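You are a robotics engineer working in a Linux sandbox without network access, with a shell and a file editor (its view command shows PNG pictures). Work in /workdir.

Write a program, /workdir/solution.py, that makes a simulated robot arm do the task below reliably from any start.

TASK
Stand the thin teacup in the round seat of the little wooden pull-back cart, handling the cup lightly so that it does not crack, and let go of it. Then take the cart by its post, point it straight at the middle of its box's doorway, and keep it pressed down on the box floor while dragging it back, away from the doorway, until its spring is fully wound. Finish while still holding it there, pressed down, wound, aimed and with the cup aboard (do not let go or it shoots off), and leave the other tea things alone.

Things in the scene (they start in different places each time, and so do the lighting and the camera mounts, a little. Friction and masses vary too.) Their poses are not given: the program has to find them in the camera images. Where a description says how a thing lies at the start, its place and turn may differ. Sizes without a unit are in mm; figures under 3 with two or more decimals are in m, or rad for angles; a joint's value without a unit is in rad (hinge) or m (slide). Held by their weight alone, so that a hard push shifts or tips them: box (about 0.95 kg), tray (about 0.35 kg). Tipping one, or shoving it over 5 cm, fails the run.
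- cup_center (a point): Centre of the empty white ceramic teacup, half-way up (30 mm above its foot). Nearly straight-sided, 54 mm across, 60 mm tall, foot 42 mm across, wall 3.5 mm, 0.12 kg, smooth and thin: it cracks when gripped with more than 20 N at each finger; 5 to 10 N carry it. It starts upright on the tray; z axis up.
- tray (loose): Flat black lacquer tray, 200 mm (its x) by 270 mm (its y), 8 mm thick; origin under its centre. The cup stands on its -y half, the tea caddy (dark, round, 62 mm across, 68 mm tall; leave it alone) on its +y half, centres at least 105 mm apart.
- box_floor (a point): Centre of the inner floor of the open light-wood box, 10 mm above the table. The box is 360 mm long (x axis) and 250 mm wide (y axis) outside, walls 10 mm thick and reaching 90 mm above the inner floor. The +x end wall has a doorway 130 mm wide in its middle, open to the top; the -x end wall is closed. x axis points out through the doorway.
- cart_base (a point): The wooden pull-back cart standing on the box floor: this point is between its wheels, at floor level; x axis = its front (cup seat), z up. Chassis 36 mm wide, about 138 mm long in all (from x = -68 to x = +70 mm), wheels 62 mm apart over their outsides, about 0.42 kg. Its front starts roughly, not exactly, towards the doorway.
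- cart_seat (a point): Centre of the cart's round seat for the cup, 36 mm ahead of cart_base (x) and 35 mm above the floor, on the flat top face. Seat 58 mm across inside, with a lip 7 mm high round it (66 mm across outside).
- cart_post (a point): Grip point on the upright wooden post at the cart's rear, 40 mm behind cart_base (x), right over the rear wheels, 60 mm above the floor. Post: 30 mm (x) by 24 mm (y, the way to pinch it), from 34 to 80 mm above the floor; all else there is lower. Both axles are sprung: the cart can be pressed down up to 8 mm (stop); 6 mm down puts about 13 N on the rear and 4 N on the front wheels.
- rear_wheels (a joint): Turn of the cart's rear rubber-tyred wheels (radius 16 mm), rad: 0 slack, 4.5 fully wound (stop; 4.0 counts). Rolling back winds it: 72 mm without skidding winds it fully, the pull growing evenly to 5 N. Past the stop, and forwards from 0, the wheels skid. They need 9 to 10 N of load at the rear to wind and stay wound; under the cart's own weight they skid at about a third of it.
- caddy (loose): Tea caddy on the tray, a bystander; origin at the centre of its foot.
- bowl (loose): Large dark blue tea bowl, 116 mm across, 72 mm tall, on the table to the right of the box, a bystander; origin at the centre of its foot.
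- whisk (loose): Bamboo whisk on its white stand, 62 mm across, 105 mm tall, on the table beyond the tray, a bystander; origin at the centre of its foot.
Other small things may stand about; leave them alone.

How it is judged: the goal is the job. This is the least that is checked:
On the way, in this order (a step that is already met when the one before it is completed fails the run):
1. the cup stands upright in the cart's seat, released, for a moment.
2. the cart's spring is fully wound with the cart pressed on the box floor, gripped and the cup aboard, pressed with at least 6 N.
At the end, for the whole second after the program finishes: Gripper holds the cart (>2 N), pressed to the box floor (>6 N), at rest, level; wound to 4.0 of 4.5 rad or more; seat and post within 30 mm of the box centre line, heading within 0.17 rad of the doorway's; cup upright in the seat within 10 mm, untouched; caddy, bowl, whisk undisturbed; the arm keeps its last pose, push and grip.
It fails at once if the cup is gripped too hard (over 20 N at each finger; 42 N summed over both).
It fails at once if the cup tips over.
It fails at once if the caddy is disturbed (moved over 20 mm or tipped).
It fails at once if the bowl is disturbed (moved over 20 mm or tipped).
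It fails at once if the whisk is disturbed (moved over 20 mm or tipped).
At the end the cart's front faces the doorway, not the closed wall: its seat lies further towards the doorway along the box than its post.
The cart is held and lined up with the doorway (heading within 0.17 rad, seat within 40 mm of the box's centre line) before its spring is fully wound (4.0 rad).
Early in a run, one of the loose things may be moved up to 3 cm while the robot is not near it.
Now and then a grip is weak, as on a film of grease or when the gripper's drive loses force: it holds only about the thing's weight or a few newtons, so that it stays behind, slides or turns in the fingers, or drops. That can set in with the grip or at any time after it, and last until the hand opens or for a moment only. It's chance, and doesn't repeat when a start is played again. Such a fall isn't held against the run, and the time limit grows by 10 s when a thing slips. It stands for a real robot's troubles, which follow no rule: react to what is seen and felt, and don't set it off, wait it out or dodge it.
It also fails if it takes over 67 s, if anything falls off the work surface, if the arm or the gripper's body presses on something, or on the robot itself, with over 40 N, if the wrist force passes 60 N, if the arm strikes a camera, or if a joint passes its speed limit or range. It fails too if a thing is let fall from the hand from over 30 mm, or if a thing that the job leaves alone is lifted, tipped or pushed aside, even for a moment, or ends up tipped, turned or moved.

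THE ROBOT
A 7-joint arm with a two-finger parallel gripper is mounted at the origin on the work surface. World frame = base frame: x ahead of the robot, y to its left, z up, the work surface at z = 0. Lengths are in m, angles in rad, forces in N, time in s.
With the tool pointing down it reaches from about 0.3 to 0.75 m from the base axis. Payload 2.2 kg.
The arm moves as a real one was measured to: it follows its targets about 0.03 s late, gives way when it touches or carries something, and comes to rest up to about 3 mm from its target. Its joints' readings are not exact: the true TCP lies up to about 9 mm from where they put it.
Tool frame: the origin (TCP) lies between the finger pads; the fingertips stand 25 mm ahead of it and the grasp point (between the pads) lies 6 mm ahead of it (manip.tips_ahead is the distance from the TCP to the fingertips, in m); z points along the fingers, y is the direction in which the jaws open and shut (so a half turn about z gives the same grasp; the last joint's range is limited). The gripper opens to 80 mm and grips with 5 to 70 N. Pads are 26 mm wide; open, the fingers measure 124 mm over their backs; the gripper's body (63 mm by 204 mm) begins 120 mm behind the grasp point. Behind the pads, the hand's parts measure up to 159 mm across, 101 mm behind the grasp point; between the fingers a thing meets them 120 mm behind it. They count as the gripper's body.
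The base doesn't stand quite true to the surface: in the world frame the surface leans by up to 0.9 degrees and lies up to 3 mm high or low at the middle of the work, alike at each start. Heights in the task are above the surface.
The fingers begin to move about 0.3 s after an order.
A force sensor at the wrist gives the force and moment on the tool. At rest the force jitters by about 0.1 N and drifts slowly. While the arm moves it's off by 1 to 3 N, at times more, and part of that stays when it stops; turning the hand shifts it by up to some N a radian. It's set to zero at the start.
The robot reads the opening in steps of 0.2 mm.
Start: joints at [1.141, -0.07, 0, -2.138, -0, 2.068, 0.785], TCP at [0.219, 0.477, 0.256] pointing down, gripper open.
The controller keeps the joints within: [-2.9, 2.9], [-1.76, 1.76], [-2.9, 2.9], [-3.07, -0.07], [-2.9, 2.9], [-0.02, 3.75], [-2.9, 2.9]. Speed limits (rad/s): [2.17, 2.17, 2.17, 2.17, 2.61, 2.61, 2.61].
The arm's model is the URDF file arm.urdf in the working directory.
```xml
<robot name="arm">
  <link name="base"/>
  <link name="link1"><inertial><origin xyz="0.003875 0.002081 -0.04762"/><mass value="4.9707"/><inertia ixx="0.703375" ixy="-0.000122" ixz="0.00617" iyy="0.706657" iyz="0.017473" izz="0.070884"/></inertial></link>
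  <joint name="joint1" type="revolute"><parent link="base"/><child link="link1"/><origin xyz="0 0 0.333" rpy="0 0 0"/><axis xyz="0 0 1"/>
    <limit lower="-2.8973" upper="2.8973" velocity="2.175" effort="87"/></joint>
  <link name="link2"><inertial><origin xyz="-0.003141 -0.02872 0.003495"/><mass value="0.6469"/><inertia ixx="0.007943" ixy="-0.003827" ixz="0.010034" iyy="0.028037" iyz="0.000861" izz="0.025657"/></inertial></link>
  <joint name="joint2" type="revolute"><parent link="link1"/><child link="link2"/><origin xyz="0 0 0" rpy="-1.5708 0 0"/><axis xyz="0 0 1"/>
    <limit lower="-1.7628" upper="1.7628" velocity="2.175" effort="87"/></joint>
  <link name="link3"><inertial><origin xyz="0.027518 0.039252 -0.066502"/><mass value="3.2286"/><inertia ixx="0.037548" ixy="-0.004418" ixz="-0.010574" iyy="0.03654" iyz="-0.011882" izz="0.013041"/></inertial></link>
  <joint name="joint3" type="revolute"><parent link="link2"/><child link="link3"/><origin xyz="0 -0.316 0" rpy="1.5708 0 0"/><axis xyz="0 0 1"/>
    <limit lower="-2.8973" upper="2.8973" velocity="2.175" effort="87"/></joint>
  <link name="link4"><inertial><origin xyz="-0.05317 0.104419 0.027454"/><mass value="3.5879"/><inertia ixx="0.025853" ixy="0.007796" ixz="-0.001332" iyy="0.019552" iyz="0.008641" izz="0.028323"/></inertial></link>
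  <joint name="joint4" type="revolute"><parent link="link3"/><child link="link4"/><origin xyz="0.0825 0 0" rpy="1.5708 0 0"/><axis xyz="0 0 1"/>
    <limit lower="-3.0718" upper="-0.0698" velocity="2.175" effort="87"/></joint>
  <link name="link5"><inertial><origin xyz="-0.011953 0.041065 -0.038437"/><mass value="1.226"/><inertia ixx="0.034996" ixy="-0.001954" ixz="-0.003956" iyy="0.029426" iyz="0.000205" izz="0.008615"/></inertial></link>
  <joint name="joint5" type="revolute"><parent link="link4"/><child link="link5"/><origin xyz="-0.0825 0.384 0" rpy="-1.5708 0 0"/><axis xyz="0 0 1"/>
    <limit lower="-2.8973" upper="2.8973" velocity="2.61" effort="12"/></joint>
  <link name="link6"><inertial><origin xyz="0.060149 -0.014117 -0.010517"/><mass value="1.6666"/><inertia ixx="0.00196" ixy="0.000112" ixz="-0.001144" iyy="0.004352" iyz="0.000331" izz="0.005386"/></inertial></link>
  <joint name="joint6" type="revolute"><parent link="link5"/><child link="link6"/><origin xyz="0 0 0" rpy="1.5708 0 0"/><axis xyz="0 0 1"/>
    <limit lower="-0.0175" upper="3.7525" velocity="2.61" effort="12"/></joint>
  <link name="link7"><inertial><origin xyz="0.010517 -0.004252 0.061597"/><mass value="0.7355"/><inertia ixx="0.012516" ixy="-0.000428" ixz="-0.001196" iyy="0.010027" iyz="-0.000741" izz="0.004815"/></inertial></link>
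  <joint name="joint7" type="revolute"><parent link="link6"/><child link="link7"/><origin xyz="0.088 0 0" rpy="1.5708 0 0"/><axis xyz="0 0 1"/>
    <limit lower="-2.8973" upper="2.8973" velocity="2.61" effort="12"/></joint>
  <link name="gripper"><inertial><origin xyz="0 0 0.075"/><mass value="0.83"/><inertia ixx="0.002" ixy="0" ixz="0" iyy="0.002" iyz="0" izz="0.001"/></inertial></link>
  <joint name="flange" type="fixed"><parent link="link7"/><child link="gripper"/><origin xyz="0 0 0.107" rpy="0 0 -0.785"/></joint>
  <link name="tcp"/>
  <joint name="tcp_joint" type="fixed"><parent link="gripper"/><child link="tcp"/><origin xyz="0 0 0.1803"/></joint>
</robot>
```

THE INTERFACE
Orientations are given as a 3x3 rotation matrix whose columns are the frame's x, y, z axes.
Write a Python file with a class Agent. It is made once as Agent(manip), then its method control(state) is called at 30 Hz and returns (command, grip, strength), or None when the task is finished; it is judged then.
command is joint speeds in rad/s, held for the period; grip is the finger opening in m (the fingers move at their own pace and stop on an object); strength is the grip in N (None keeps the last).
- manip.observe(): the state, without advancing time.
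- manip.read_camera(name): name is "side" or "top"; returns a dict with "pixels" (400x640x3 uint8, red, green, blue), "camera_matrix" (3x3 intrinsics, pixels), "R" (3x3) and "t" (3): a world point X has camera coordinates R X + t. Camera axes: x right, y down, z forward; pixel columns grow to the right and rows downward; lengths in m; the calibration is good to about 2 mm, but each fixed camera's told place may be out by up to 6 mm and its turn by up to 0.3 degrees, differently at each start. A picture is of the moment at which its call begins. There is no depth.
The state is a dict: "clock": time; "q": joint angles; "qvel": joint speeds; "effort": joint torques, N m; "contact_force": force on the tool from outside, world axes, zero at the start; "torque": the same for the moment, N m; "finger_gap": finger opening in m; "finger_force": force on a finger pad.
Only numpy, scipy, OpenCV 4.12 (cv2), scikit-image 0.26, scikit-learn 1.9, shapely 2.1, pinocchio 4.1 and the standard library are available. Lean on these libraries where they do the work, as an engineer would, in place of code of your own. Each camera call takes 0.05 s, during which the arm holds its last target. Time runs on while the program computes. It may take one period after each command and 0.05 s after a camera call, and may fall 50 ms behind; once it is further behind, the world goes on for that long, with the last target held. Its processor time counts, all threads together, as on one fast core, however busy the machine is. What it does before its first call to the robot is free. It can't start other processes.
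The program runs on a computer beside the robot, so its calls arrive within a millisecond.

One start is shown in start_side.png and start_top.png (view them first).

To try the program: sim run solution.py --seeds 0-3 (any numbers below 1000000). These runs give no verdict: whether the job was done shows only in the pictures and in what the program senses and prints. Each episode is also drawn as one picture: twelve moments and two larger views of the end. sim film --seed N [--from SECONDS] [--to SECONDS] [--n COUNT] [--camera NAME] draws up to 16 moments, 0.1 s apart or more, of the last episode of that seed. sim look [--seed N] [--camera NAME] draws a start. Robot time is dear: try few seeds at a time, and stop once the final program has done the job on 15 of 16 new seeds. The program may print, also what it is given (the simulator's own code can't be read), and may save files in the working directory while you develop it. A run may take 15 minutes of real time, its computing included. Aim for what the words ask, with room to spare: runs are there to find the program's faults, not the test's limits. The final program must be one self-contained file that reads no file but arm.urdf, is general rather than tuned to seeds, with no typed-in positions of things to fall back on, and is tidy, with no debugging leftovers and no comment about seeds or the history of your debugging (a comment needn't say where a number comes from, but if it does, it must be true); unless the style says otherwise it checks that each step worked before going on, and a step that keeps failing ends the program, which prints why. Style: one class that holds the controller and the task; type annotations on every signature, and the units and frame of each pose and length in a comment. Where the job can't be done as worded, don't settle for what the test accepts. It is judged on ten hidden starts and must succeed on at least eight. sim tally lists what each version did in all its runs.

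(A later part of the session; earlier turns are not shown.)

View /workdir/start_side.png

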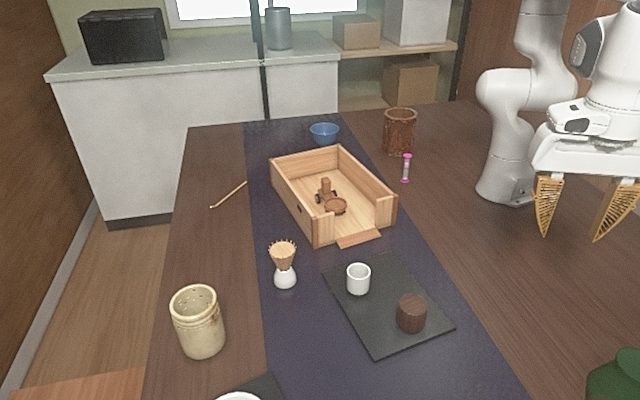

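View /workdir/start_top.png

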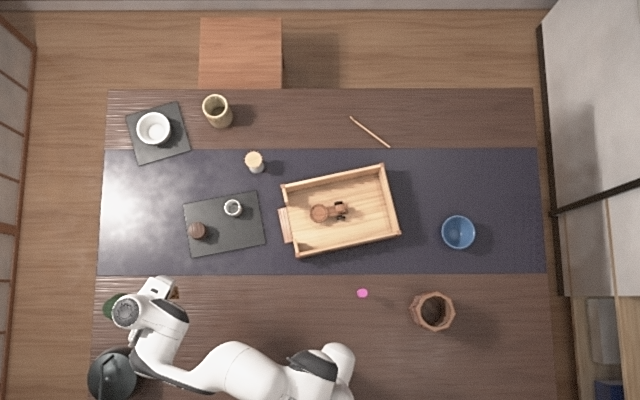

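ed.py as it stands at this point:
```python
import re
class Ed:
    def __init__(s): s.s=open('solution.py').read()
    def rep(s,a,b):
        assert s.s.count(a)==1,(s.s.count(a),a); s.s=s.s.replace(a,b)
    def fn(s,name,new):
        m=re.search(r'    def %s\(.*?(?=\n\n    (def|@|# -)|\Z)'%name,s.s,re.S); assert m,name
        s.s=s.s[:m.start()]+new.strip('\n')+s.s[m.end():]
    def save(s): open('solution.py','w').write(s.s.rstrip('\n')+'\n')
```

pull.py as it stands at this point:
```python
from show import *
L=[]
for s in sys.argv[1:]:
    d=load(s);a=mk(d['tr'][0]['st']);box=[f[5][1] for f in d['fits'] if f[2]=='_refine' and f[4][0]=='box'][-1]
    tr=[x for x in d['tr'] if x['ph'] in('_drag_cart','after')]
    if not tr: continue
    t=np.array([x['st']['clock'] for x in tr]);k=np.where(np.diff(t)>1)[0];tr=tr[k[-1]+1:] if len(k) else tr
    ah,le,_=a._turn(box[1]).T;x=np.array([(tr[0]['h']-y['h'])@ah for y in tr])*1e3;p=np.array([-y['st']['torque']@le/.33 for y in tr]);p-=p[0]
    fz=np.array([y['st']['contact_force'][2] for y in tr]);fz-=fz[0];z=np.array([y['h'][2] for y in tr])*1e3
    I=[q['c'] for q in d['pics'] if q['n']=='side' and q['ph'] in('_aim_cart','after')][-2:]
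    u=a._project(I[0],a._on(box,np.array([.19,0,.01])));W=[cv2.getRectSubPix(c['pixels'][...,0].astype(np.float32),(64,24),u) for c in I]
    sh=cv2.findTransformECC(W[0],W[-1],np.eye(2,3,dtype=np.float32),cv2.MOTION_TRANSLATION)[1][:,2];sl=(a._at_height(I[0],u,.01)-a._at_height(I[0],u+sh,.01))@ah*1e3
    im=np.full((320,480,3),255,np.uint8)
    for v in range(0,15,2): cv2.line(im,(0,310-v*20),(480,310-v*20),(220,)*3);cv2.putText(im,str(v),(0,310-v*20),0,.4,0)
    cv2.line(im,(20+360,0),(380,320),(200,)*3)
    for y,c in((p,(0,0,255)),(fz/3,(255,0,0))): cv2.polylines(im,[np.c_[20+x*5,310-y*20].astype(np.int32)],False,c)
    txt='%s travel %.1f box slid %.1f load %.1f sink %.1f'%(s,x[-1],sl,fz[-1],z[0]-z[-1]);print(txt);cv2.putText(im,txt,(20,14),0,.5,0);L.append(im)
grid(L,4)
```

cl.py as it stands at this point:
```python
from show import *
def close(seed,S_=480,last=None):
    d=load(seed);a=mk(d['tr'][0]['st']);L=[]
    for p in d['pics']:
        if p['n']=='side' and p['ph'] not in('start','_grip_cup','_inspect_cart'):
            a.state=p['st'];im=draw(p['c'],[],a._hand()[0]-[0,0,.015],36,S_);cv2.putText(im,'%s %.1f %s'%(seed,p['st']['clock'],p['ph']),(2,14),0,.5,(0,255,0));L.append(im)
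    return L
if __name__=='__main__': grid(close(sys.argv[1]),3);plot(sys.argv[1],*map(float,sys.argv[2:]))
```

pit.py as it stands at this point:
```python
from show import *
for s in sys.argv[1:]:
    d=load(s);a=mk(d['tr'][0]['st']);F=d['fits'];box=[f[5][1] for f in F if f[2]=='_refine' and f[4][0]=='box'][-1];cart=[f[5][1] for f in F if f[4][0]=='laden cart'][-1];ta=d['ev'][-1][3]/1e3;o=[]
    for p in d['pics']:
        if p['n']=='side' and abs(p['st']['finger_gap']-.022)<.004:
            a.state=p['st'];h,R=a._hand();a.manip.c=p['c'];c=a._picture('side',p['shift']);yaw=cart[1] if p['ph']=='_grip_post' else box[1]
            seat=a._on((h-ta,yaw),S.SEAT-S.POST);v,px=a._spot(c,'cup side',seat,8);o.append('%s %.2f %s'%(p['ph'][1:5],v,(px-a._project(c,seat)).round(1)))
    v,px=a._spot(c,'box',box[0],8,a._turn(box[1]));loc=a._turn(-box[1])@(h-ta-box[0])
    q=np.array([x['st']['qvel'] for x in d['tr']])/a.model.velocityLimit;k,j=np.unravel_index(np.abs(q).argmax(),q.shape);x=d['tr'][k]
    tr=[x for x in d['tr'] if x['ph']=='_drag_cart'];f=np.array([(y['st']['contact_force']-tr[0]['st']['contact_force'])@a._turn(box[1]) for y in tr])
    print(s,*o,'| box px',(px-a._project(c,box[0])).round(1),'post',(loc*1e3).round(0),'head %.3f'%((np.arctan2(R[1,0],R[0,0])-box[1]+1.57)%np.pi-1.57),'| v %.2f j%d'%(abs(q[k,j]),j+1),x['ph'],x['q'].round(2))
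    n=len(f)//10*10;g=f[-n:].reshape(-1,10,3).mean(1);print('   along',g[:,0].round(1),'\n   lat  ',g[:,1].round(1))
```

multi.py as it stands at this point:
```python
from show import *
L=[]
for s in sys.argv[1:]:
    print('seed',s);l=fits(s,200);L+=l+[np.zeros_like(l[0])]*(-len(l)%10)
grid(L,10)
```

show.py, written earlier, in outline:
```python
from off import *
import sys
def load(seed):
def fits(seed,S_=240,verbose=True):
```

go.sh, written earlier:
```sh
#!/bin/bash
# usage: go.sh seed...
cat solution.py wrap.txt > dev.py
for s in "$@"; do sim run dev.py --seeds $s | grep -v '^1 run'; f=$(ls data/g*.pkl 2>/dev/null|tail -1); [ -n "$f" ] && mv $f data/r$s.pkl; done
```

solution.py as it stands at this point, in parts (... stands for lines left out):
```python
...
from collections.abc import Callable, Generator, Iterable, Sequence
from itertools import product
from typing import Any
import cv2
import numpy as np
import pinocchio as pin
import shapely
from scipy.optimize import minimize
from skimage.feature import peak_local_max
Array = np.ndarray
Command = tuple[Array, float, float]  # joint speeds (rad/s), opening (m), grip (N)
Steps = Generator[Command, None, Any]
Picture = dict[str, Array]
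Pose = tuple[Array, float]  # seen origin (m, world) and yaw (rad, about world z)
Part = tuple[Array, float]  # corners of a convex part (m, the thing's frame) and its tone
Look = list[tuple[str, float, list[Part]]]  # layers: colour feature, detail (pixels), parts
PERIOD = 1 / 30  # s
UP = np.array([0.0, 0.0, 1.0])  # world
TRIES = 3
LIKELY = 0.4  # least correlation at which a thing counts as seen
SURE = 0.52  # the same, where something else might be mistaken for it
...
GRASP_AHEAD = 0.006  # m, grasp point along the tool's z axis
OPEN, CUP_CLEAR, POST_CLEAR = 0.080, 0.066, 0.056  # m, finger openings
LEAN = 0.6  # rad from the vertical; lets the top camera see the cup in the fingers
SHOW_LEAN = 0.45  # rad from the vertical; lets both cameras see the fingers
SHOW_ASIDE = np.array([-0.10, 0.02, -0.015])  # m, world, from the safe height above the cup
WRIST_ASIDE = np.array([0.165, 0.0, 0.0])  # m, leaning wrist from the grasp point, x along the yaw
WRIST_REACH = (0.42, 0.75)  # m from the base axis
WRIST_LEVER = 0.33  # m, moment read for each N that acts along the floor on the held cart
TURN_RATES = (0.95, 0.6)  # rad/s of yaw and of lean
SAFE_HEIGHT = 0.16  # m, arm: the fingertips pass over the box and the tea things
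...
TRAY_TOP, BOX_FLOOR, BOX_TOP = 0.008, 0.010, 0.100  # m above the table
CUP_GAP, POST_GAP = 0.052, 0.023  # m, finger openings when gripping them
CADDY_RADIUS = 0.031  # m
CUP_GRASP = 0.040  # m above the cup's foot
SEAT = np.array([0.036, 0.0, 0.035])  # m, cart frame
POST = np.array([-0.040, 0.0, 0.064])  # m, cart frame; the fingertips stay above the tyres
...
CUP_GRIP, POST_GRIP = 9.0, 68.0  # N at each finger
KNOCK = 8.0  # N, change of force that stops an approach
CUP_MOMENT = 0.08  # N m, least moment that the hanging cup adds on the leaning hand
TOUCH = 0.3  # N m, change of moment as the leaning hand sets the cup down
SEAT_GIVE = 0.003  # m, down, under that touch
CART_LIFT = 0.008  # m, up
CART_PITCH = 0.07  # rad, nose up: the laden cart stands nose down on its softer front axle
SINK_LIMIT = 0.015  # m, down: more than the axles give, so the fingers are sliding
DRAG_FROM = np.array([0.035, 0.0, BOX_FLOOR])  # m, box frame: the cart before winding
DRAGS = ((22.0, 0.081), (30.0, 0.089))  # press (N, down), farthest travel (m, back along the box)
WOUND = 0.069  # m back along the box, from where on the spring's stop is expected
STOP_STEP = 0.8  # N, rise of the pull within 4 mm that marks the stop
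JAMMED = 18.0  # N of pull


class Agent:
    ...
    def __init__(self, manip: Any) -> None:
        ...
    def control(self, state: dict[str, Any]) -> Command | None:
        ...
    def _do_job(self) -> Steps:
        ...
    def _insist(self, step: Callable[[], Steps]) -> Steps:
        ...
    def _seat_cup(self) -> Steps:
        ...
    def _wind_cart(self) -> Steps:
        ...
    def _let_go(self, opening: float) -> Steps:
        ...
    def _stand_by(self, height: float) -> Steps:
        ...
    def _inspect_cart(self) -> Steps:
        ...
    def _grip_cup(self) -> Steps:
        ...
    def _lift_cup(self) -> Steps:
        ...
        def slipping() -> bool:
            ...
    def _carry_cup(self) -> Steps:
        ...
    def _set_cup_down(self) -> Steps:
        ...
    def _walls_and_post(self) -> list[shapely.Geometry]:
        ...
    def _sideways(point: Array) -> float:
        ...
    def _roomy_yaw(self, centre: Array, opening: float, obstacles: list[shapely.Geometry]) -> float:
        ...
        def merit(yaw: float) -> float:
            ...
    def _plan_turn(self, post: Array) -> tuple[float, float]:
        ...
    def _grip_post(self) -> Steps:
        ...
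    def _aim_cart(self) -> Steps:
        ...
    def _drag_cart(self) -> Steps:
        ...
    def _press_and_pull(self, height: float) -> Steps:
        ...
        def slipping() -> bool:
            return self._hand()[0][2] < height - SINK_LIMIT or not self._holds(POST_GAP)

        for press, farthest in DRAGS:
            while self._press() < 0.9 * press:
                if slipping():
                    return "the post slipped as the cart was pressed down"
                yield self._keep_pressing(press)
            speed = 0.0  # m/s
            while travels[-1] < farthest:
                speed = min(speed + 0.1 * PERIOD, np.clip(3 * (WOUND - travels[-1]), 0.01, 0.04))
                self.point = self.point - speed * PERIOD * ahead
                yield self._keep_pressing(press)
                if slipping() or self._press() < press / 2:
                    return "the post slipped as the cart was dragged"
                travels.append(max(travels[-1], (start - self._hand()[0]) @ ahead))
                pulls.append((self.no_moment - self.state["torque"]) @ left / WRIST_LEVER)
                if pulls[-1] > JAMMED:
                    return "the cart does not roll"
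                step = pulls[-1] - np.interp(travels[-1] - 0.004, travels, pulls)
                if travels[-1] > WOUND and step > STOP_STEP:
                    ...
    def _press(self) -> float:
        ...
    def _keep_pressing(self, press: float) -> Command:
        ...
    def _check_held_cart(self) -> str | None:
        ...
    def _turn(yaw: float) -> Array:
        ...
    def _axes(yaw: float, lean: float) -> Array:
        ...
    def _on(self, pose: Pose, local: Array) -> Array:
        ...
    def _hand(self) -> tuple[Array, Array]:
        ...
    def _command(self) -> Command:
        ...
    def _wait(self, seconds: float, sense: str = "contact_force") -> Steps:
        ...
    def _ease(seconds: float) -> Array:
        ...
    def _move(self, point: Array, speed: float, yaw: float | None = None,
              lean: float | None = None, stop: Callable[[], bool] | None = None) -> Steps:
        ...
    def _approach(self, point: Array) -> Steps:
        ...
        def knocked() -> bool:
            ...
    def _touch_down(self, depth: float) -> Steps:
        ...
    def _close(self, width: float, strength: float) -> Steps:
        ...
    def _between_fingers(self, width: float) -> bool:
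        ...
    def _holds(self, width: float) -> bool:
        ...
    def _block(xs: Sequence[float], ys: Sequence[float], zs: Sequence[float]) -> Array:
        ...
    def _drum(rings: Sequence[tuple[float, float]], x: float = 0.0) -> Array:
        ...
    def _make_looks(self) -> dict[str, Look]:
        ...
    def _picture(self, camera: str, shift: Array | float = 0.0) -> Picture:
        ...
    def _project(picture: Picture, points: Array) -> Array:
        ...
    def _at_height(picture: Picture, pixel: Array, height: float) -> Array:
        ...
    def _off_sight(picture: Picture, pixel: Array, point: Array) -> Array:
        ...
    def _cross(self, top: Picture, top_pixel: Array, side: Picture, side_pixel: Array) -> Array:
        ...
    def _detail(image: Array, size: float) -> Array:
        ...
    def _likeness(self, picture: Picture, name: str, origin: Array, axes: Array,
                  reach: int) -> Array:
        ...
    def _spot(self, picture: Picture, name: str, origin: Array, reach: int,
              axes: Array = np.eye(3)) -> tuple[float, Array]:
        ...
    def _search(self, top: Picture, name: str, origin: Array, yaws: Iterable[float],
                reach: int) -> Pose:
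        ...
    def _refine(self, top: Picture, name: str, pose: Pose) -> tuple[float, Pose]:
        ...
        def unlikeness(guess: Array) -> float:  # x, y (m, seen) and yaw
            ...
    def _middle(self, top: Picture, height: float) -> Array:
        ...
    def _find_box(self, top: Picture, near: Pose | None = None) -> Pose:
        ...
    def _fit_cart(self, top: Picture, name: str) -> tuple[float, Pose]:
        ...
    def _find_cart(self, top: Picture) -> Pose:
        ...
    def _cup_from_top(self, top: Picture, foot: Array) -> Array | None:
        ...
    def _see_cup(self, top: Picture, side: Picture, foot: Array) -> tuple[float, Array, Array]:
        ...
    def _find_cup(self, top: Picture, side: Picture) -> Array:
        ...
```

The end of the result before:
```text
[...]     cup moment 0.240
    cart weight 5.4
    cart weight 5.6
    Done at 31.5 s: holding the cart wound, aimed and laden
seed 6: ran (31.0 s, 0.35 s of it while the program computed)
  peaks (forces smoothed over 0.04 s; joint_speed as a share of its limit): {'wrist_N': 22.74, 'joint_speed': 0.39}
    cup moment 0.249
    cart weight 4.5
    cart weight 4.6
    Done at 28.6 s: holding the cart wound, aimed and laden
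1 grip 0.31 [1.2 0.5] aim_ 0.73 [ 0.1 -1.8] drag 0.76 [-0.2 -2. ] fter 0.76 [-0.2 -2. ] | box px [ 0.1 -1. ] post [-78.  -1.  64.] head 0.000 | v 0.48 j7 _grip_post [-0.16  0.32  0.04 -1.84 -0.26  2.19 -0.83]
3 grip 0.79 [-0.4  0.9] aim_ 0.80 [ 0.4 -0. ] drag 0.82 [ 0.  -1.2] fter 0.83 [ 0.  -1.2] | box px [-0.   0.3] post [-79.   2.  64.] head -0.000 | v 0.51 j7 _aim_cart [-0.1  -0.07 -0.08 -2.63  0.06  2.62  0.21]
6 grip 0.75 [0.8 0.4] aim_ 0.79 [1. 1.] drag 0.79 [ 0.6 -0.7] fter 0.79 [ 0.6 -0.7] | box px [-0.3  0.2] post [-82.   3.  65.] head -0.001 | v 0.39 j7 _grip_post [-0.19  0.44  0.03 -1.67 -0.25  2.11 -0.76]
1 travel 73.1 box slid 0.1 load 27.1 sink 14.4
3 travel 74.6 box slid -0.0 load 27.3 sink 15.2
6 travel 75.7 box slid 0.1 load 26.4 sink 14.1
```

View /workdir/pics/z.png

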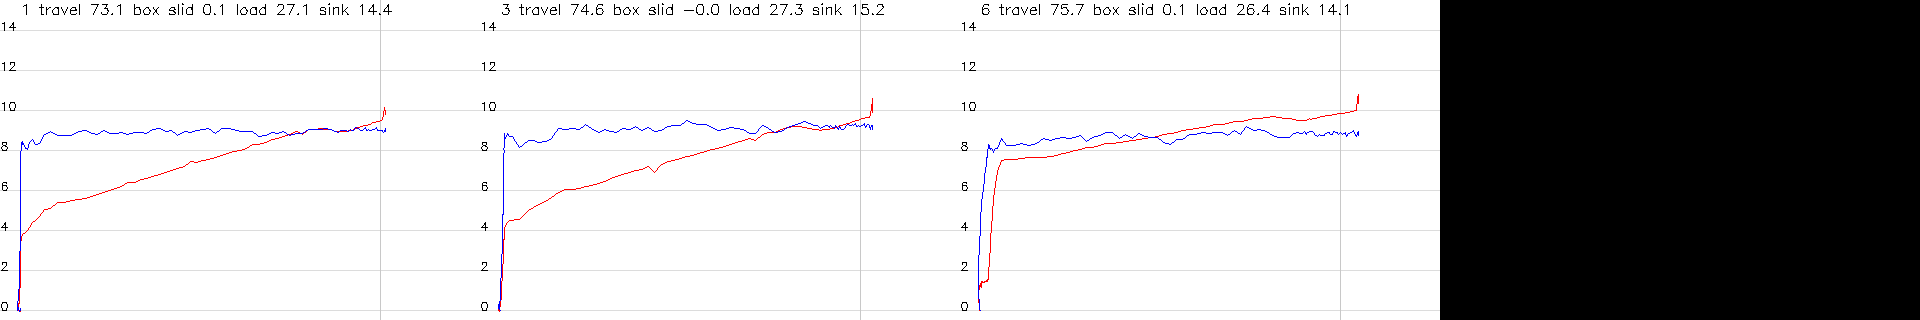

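```bash
cd /workdir; python3 - <<'E'
from ed import Ed
e=Ed()
e.rep("            speed = 0.0  # m/s\n","            speed = 0.0  # m/s\n            due = max(WOUND, travels[-1] + 0.006)  # m: setting off also raises the pull\n")
e.rep("travels[-1] > WOUND and","travels[-1] > due and")
e.rep("(30.0, 0.089)","(30.0, 0.093)")
e.save()
E
N="100 101 102 103 104 105 106 107"; ./go.sh $N; python3 st.py $N | grep -v pull; python3 pull.py $N
```

View /workdir/pics/z.png

```text
seed 100: ran (33.01 s, 0.46 s of it while the program computed)
  peaks (forces smoothed over 0.04 s; joint_speed as a share of its limit): {'wrist_N': 23.13, 'joint_speed': 0.48}
    cup moment 0.198
    cart weight 5.4
    cart weight 5.5
    Done at 30.6 s: holding the cart wound, aimed and laden
seed 101: ran (30.39 s, 0.41 s of it while the program computed)
  peaks (forces smoothed over 0.04 s; joint_speed as a share of its limit): {'wrist_N': 23.27, 'joint_speed': 0.58}
    cup moment 0.200
    cart weight 5.3
    cart weight 5.1
    Done at 28.0 s: holding the cart wound, aimed and laden
seed 102: ran (45.23 s, 0.45 s of it while the program computed)
  peaks (forces smoothed over 0.04 s; joint_speed as a share of its limit): {'wrist_N': 23.18, 'joint_speed': 0.38}
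    cup moment 0.173
    cart weight 5.2
    cart weight 5.2
    At 30.4 s: the post slipped as the cart was dragged
    cart weight 5.2
    cart weight 5.0
    Done at 42.8 s: holding the cart wound, aimed and laden
seed 103: ran (29.61 s, 0.42 s of it while the program computed)
  peaks (forces smoothed over 0.04 s; joint_speed as a share of its limit): {'wrist_N': 23.11, 'joint_speed': 0.55}
    cup moment 0.165
    cart weight 5.2
    cart weight 5.2
    Done at 27.2 s: holding the cart wound, aimed and laden
seed 104: ran (30.81 s, 0.59 s of it while the program computed)
  peaks (forces smoothed over 0.04 s; joint_speed as a share of its limit): {'wrist_N': 23.18, 'joint_speed': 0.37}
    cup moment 0.207
    cart weight 5.4
    cart weight 5.2
    Done at 28.4 s: holding the cart wound, aimed and laden
seed 105: ran (46.98 s, 0.61 s of it while the program computed)
  peaks (forces smoothed over 0.04 s; joint_speed as a share of its limit): {'wrist_N': 22.96, 'joint_speed': 0.54}
    cup moment 0.187
    At 27.3 s: the fingers did not get hold of the post
    cart weight 5.0
    cart weight 5.1
    Done at 44.6 s: holding the cart wound, aimed and laden
seed 106: ran (47.98 s, 0.51 s of it while the program computed)
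  peaks (forces smoothed over 0.04 s; joint_speed as a share of its limit): {'wrist_N': 23.45, 'joint_speed': 0.33}
    At 7.6 s: the fingers did not get hold of the cup
    cup moment 0.200
    At 31.3 s: the fingers did not get hold of the post
    cart weight 5.4
    cart weight 5.5
    Done at 45.6 s: holding the cart wound, aimed and laden
seed 107: ran (32.27 s, 0.42 s of it while the program computed)
  peaks (forces smoothed over 0.04 s; joint_speed as a share of its limit): {'wrist_N': 23.08, 'joint_speed': 0.39}
    cup moment 0.172
    cart weight 5.0
    cart weight 4.9
    Done at 29.9 s: holding the cart wound, aimed and laden
-- 100 end 31.7
  cart moved 1.0 box 1.0 cupmoved 0.3 set[-2.9  1.3] set[-0.6 -0.9] ins[-1.7 -2.5]
  grip:fin 0.38 [-1.1  0.5] aim_:cup 0.77 [-0.2 -0.4] drag:cup 0.81 [-0.5 -1.8]
  low {'gri:fingers': 0.38, 'ins:laden cart': 0.57}
-- 101 end 29.0
  cart moved 1.0 box 0.2 cupmoved 0.4 set[2.5 3.1] set[-1.3 -0.6] ins[-2.3  0.7]
  grip:fin 0.69 [-1.1  2.8] aim_:cup 0.79 [ 0.6 -1.2] drag:cup 0.82 [ 0.1 -2. ]
  low {'gri:caddy': 0.24}
-- 102 end 43.9
  cart moved 1.7 box 1.1 cupmoved 0.7 set[-1.2 -3.6] set[-0.6  2.9] ins[0.9 1.4] ins[-0.6 -6.2]
  grip:fin 0.54 [-0.3  3.7] aim_:cup 0.77 [ 0.8 -1. ] grip:fin 0.57 [-0.1 -0.3] aim_:cup 0.78 [ 0.6 -0.8] drag:cup 0.81 [-0.1 -2.2]
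  low {'gri:fingers': 0.54, 'set:cup top': 0.55, 'ins:cup top': 0.56}
-- 103 end 28.3
  cart moved 0.2 box 1.0 cupmoved 0.2 set[-0.6 -1.2] set[-0.7  0.9] ins[-0.2  0.7]
  grip:fin 0.38 [-1.9  3.8] aim_:cup 0.74 [-0.4 -1. ] drag:cup 0.77 [-0.6 -1.6]
  low {'tar:box': 0.55, 'gri:fingers': 0.38}
-- 104 end 29.5
  cart moved 0.8 box 0.6 cupmoved 0.4 set[1.5 3. ] set[-1.   0.4] ins[-1.8  0.2]
  grip:fin 0.71 [-0.8  3. ] aim_:cup 0.82 [ 0.8 -0.7] drag:cup 0.84 [ 0.4 -2.1]
  low {}
-- 105 end 45.6
  cart moved 1.6 box 0.4 cupmoved 0.2 set[-2.4  1.8] set[-0.3 -0.4] ins[-0.5 -3.5] ins[-1.  -3.7]
  grip:fin 0.56 [-0.5  2.8] grip:fin 0.61 [-0.2 -0.1] aim_:cup 0.77 [-0.1 -2.5] drag:cup 0.79 [-0.5 -3. ]
  low {'gri:fingers': 0.56, 'set:cup top': 0.56}
-- 106 end 46.6
  cart moved 1.6 box 0.4 cupmoved 0.3 cupmoved 0.8 set[1.  2.5] set[-1.9 -0.3] ins[-2.6 -0.8] ins[-2.6 -0.9]
  grip:fin 0.52 [-0.9 -0.9] grip:fin 0.52 [0.1 0.4] aim_:cup 0.85 [ 0.1 -0.8] drag:cup 0.85 [-0.4 -1.7]
  low {'gri:caddy': 0.57, 'gri:fingers': 0.52}
-- 107 end 30.9
  cart moved 2.4 box 1.5 cupmoved 0.3 set[1.6 1.2] set[-1.5  0.1] ins[-2.3  1.4]
  grip:fin 0.49 [-1.  3.] aim_:cup 0.81 [ 0.6 -2.2] drag:cup 0.81 [ 0.1 -2.4]
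  low {'gri:fingers': 0.49}
100 travel 74.2 box slid -0.4 load 27.5 sink 15.1
101 travel 73.8 box slid -0.1 load 27.2 sink 14.3
102 travel 76.3 box slid -0.1 load 27.0 sink 15.3
103 travel 72.8 box slid -0.8 load 27.0 sink 14.7
104 travel 75.2 box slid 0.0 load 26.9 sink 14.6
105 travel 74.4 box slid -0.3 load 27.2 sink 14.2
106 travel 73.5 box slid 0.1 load 27.6 sink 13.8
107 travel 73.0 box slid 0.0 load 27.1 sink 14.2
```

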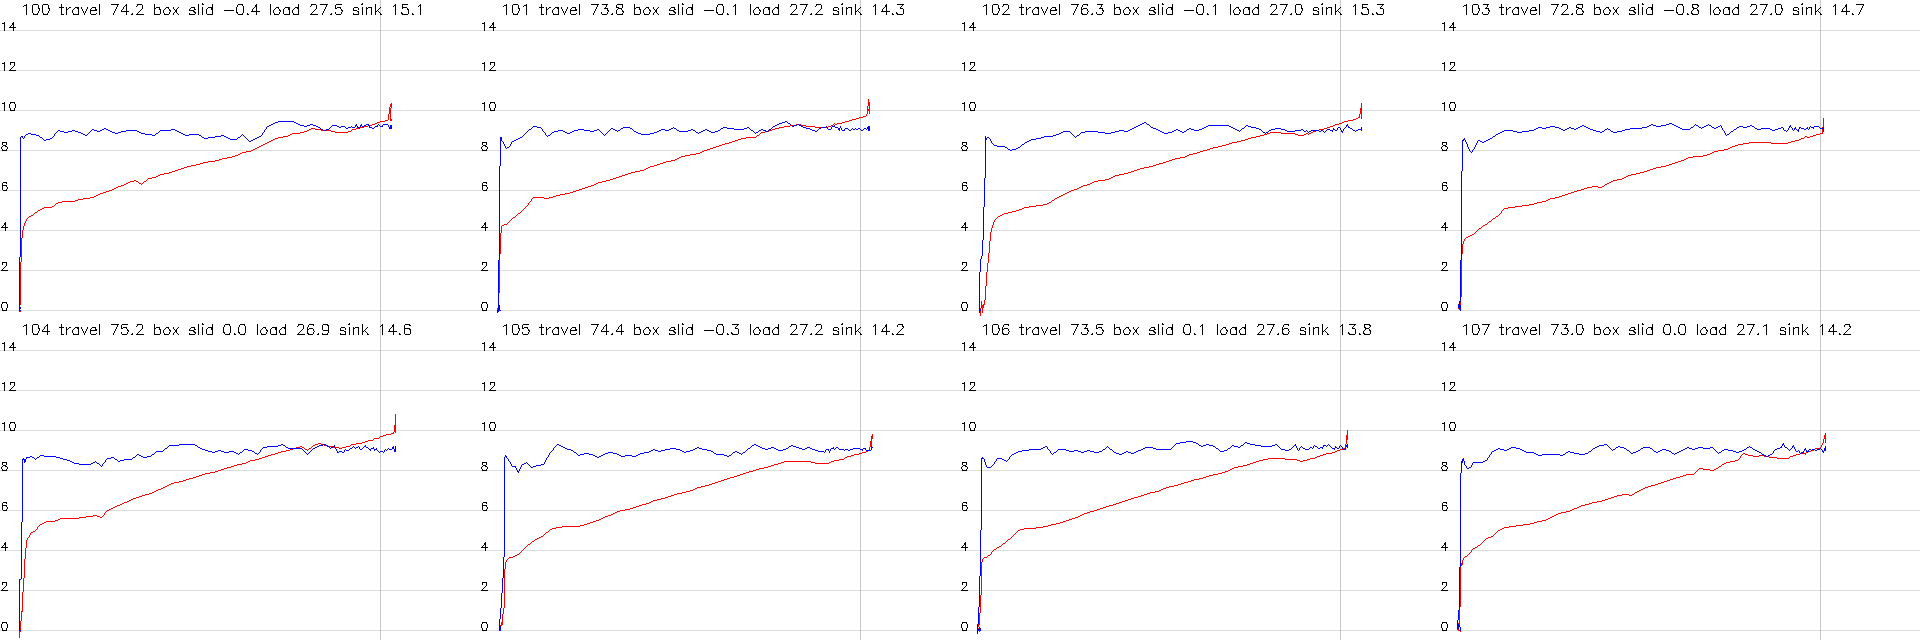

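```bash
cd /workdir; python3 -c "
from cl import *
for s in (105,106):
  d=load(s)
  for e in d['ev']:
    if e[2]: print(s,e[:3],[(round(x['st']['finger_gap']*1e3,1),round(x['st']['finger_force'],1)) for x in d['tr'] if e[0]-.7<x['st']['clock']<=e[0]][::2])
plot(102,20,31)
"; python3 pit.py 100 101 102 103 104 105 106 107 | grep grip | cut -d'|' -f1,2; python3 multi.py 100 102 103 105 >/dev/null
```

View /workdir/pics/z.png

View /workdir/pics/p.png

```text
105 (22.3917, '_grip_post', 'the fingers did not get hold of the post') [(26.1, 0.6), (23.6, 9.0), (23.6, 9.0), (23.6, 9.0), (23.1, 14.1), (23.1, 14.8), (23.1, 14.8), (23.1, 14.8), (23.1, 14.8), (23.1, 14.8), (23.1, 14.8)]
106 (6.0417, '_grip_cup', 'the fingers did not get hold of the cup') [(56.7, 0.0), (53.5, 0.3), (51.5, 9.0), (51.5, 9.0), (51.5, 9.0), (52.0, 4.2), (52.0, 3.6), (52.0, 3.6), (52.0, 3.6), (52.0, 3.6), (52.0, 3.6)]
106 (28.2417, '_grip_post', 'the fingers did not get hold of the post') [(26.1, 1.0), (23.5, 9.0), (23.5, 9.0), (23.5, 9.0), (22.5, 25.5), (23.0, 17.7), (23.0, 17.3), (23.0, 17.3), (23.0, 17.3), (23.0, 17.3), (23.0, 17.3)]
100 grip 0.43 [ 0.3 -0.1] aim_ 0.77 [-0.2 -0.4] drag 0.81 [-0.5 -1.8] fter 0.81 [-0.5 -1.8] | box px [-0.3 -0.3] post [-80.   3.  64.] head -0.000 
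101 grip 0.85 [0.1 0.2] aim_ 0.79 [ 0.6 -1.2] drag 0.82 [ 0.1 -2. ] fter 0.82 [ 0.1 -2. ] | box px [ 0.1 -0.2] post [-80.   6.  64.] head -0.003 
102 grip 0.76 [1.5 0.3] aim_ 0.77 [ 0.8 -0.6] grip 0.78 [0.3 0.2] aim_ 0.78 [ 0.6 -0.8] drag 0.81 [-0.1 -2.2] fter 0.81 [-0.1 -2.2] | box px [ 0.3 -0.4] post [-82.   5.  64.] head -0.001 
103 grip 0.84 [-0.3  0.1] aim_ 0.74 [-0.4 -1. ] drag 0.77 [-0.6 -1.6] fter 0.77 [-0.6 -1.6] | box px [-0.  -0.4] post [-78.   3.  65.] head -0.001 
104 grip 0.82 [0.4 0.5] aim_ 0.82 [ 0.8 -0.7] drag 0.84 [ 0.4 -2.1] fter 0.84 [ 0.5 -2.1] | box px [0.1 0.1] post [-81.   5.  64.] head -0.004 
105 grip 0.29 [2.8 1.8] grip 0.26 [-6.9  2.4] aim_ 0.77 [-0.1 -2.5] drag 0.79 [-0.5 -3. ] fter 0.79 [-0.5 -3. ] | box px [ 0.1 -0.7] post [-79.  -0.  65.] head -0.001 
106 grip 0.72 [-0.5  0. ] grip 0.71 [-0.5  0.3] aim_ 0.85 [ 0.1 -0.8] drag 0.85 [-0.4 -1.7] fter 0.85 [-0.4 -1.7] | box px [ 0.1 -0.1] post [-79.   0.  65.] head 0.000 
107 grip 0.35 [-0.   0.4] aim_ 0.81 [ 0.6 -2.2] drag 0.81 [ 0.1 -2.4] fter 0.80 [ 0.1 -2.4] | box px [-0.  -0.1] post [-78.   0.  65.] head 0.001
```

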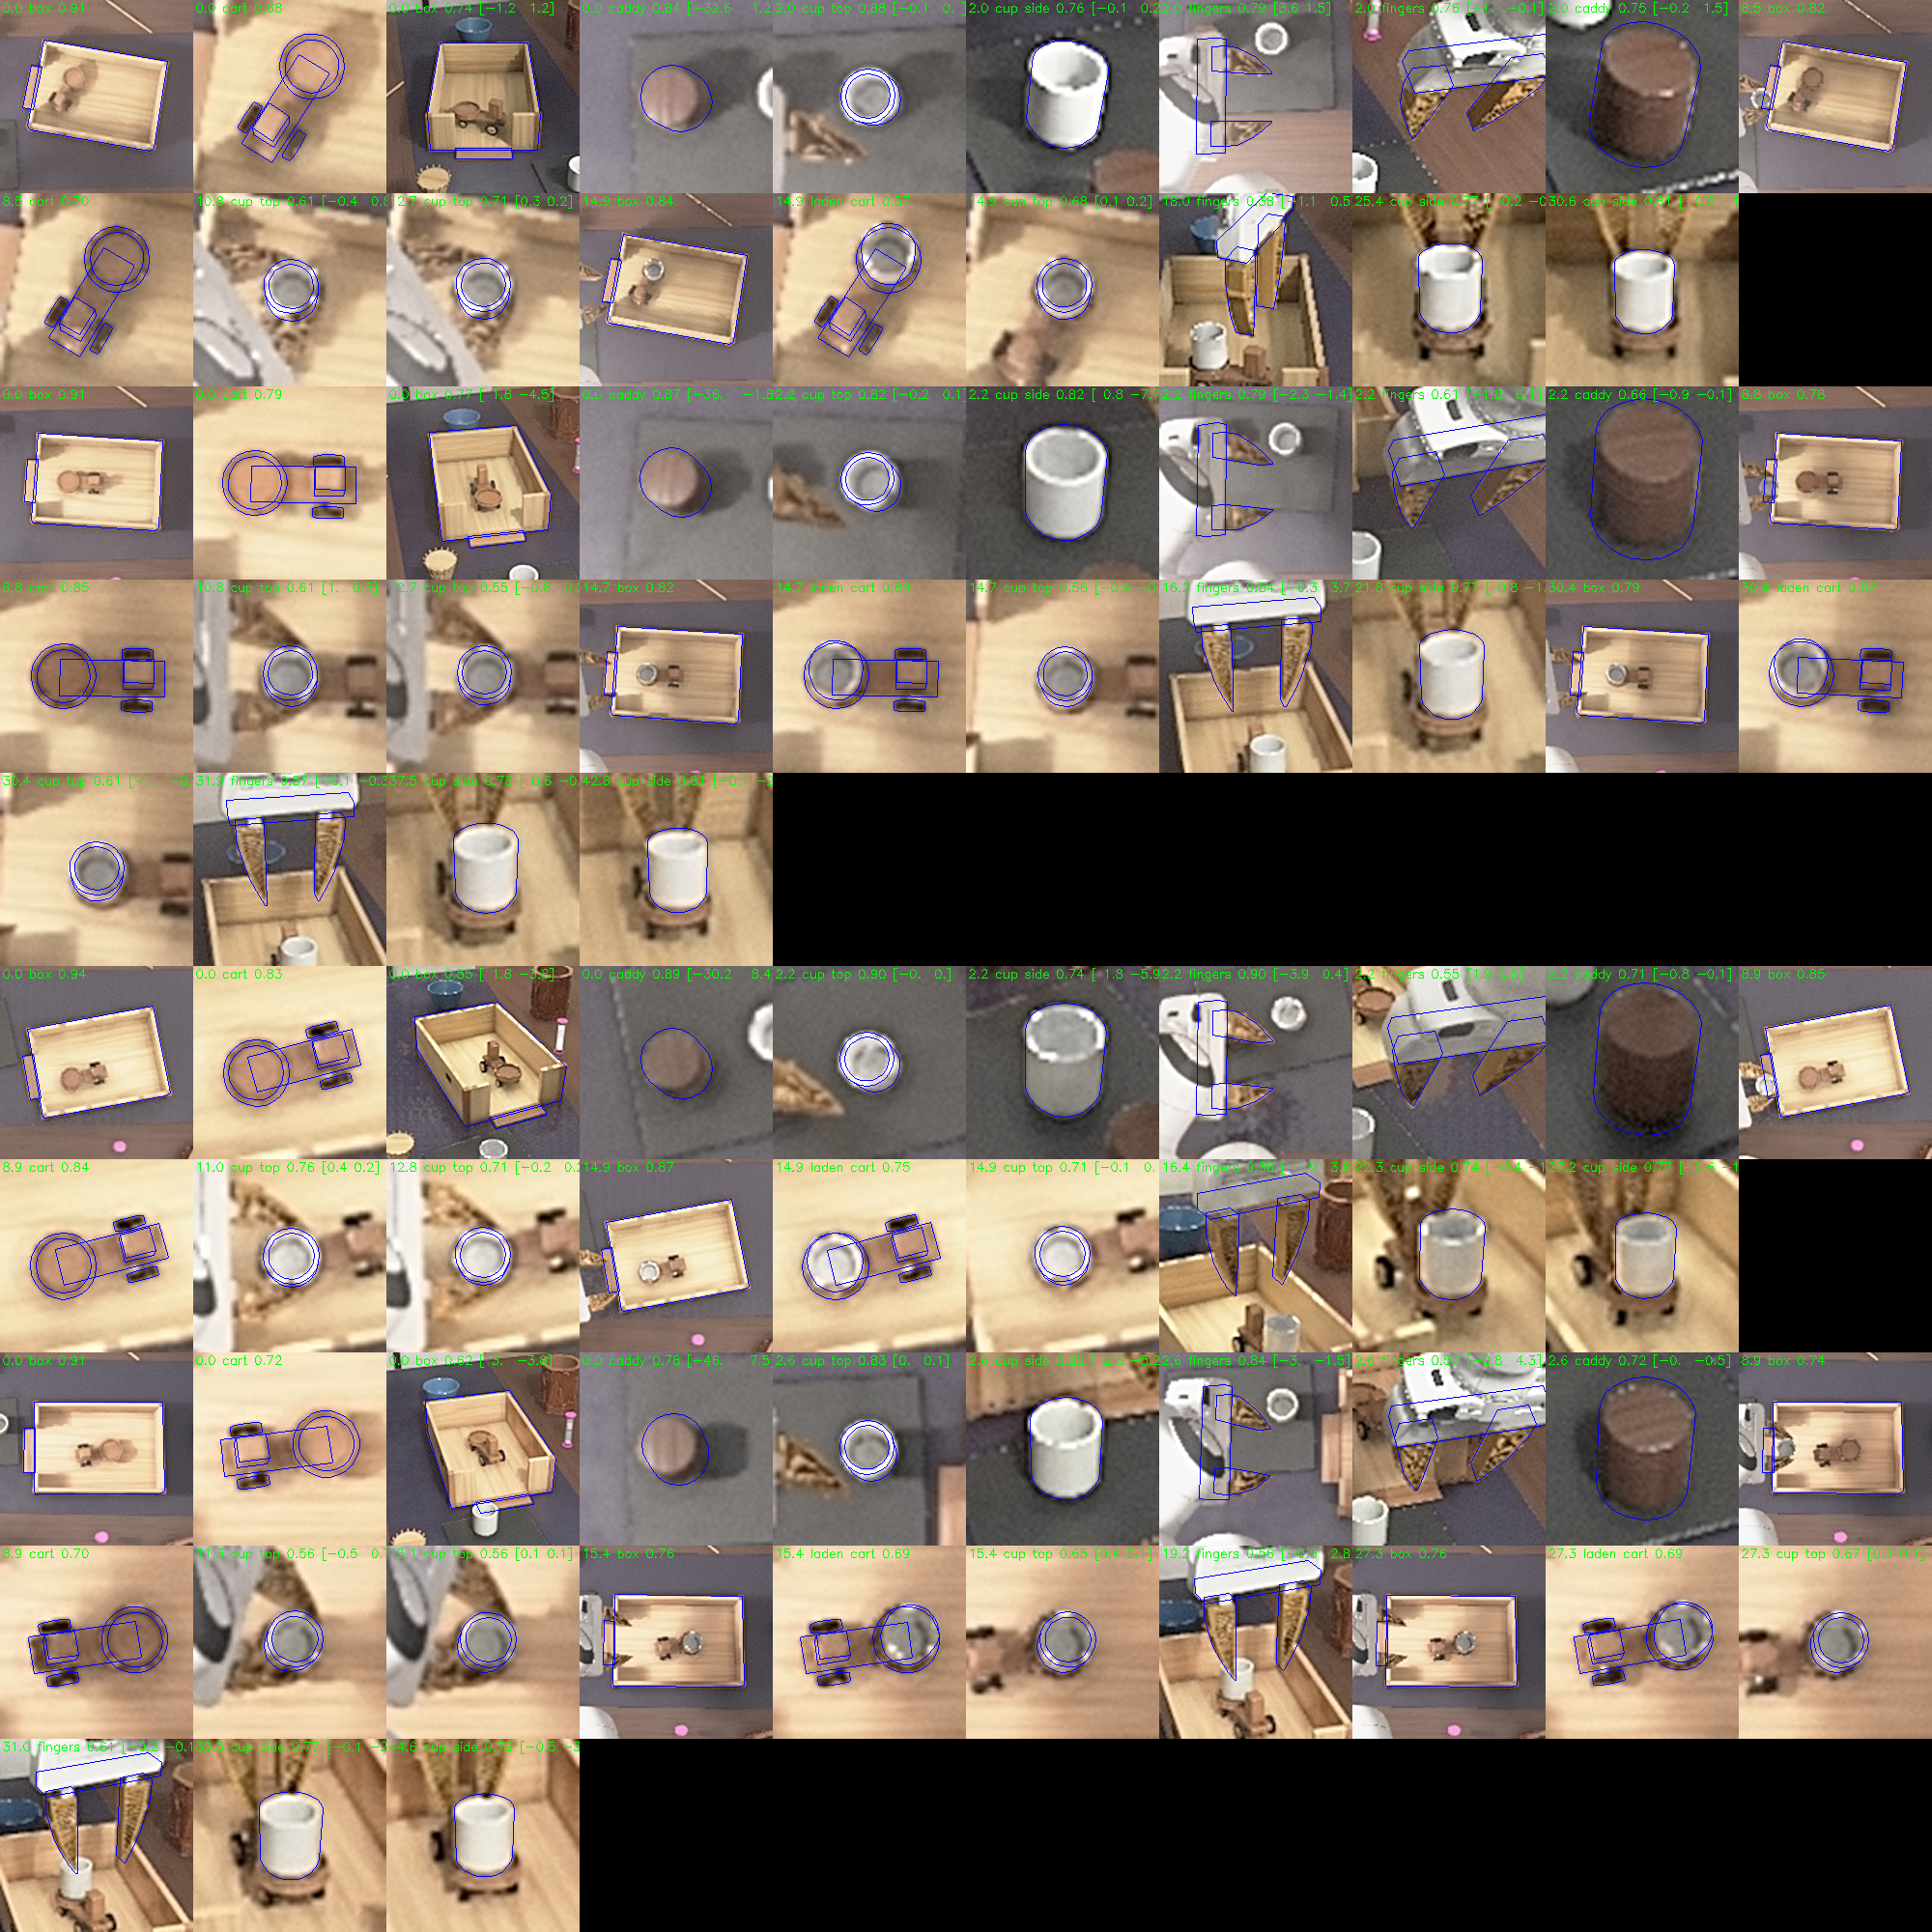

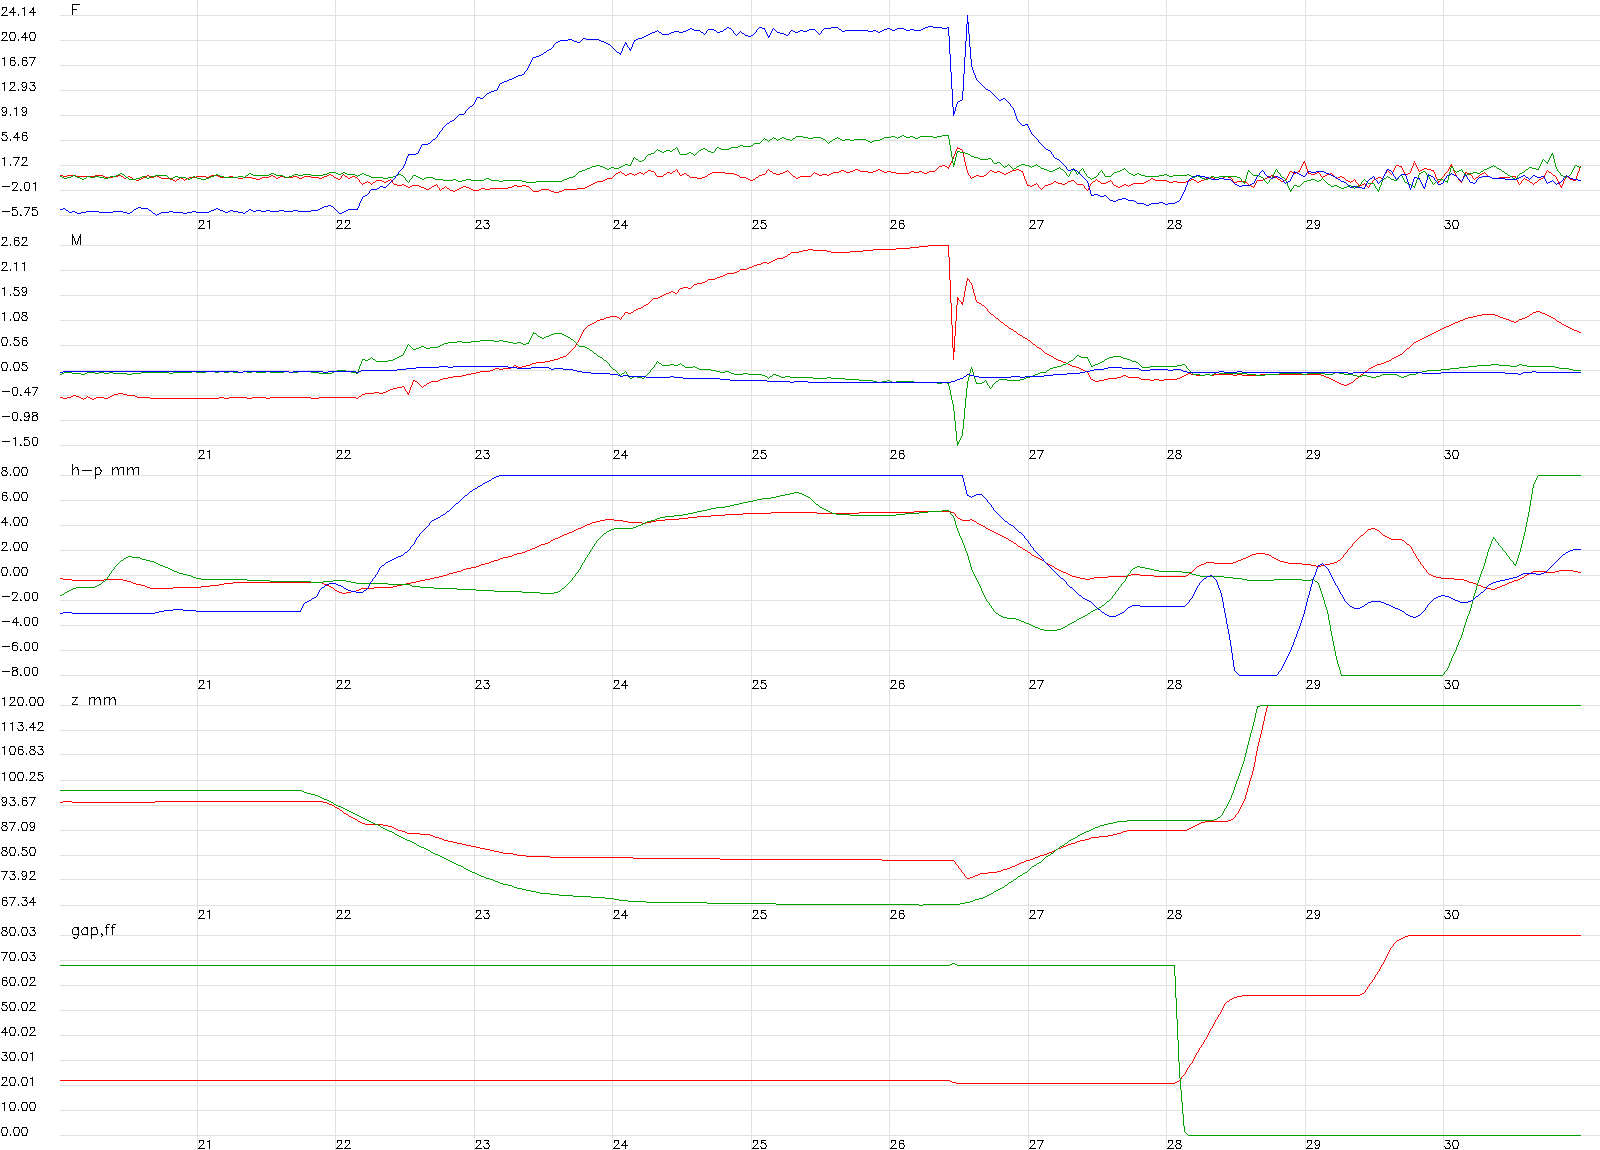

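```bash
cd /workdir; cat > t6.py <<'E'
from show import *
import collections
R=collections.defaultdict(list)
for s in [1,3,4,5,6,7,9,11]+list(range(100,108)):
    d=load(s);a=mk(d['tr'][0]['st']);a.box=[f[5][1] for f in d['fits'] if f[2]=='_refine' and f[4][0]=='box'][-1]
    for t,ph,n,c,ar,r in d['fits']:
        if ar[0] not in('cup top','cup side','laden cart') or r[0]<.4: continue
        p=pic(a,c,'top');rr,g,b=cv2.split(c['pixels'].astype(np.float32));l=.3*rr+.59*g+.11*b
        for w in(1.5,2.2,3):
            p['white']=l-w*abs(rr-b)
            if n=='_refine':
                v,po=a._fit_cart(p,'laden cart');R['laden',w].append((v,1e3*np.linalg.norm(po[0]-r[1][0])))
                if w==2.2: R['laden-empty',w].append((v-a._fit_cart(p,'cart')[0],0))
            else:
                v,px=a._spot(p,*ar);R[ph[:5]+ar[0],w].append((v,np.linalg.norm(px-r[1])))
for k in sorted(R): x=np.array(R[k]);print(k,len(x),'min %.2f mean %.2f maxshift %.1f'%(x[:,0].min(),x[:,0].mean(),x[:,1].max()))
E
python3 t6.py
```

```text
('_aim_cup side', 1.5) 17 min 0.73 mean 0.79 maxshift 0.0
('_aim_cup side', 2.2) 17 min 0.77 mean 0.82 maxshift 0.1
('_aim_cup side', 3) 17 min 0.80 mean 0.84 maxshift 0.2
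('_dragcup side', 1.5) 16 min 0.76 mean 0.82 maxshift 0.0
('_dragcup side', 2.2) 16 min 0.79 mean 0.85 maxshift 0.1
('_dragcup side', 3) 16 min 0.81 mean 0.86 maxshift 0.2
('_gripcup side', 1.5) 15 min 0.60 mean 0.80 maxshift 0.0
('_gripcup side', 2.2) 15 min 0.58 mean 0.79 maxshift 0.0
('_gripcup side', 3) 15 min 0.55 mean 0.78 maxshift 0.1
('_gripcup top', 1.5) 15 min 0.81 mean 0.85 maxshift 0.0
('_gripcup top', 2.2) 15 min 0.80 mean 0.83 maxshift 0.0
('_gripcup top', 3) 15 min 0.76 mean 0.80 maxshift 0.0
('_inspcup top', 1.5) 19 min 0.56 mean 0.75 maxshift 0.0
('_inspcup top', 2.2) 19 min 0.67 mean 0.81 maxshift 0.1
('_inspcup top', 3) 19 min 0.74 mean 0.84 maxshift 0.2
('_pickcup side', 1.5) 3 min 0.85 mean 0.87 maxshift 0.0
('_pickcup side', 2.2) 3 min 0.84 mean 0.86 maxshift 0.0
('_pickcup side', 3) 3 min 0.83 mean 0.86 maxshift 0.0
('_pickcup top', 1.5) 3 min 0.80 mean 0.82 maxshift 0.0
('_pickcup top', 2.2) 3 min 0.79 mean 0.80 maxshift 0.0
('_pickcup top', 3) 3 min 0.77 mean 0.78 maxshift 0.0
('_set_cup top', 1.5) 32 min 0.55 mean 0.65 maxshift 0.0
('_set_cup top', 2.2) 32 min 0.62 mean 0.70 maxshift 0.4
('_set_cup top', 3) 32 min 0.67 mean 0.74 maxshift 0.3
('laden', 1.5) 19 min 0.57 mean 0.69 maxshift 0.1
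('laden', 2.2) 19 min 0.64 mean 0.75 maxshift 0.5
('laden', 3) 19 min 0.70 mean 0.78 maxshift 0.5
('laden-empty', 2.2) 19 min 0.02 mean 0.24 maxshift 0.0
```

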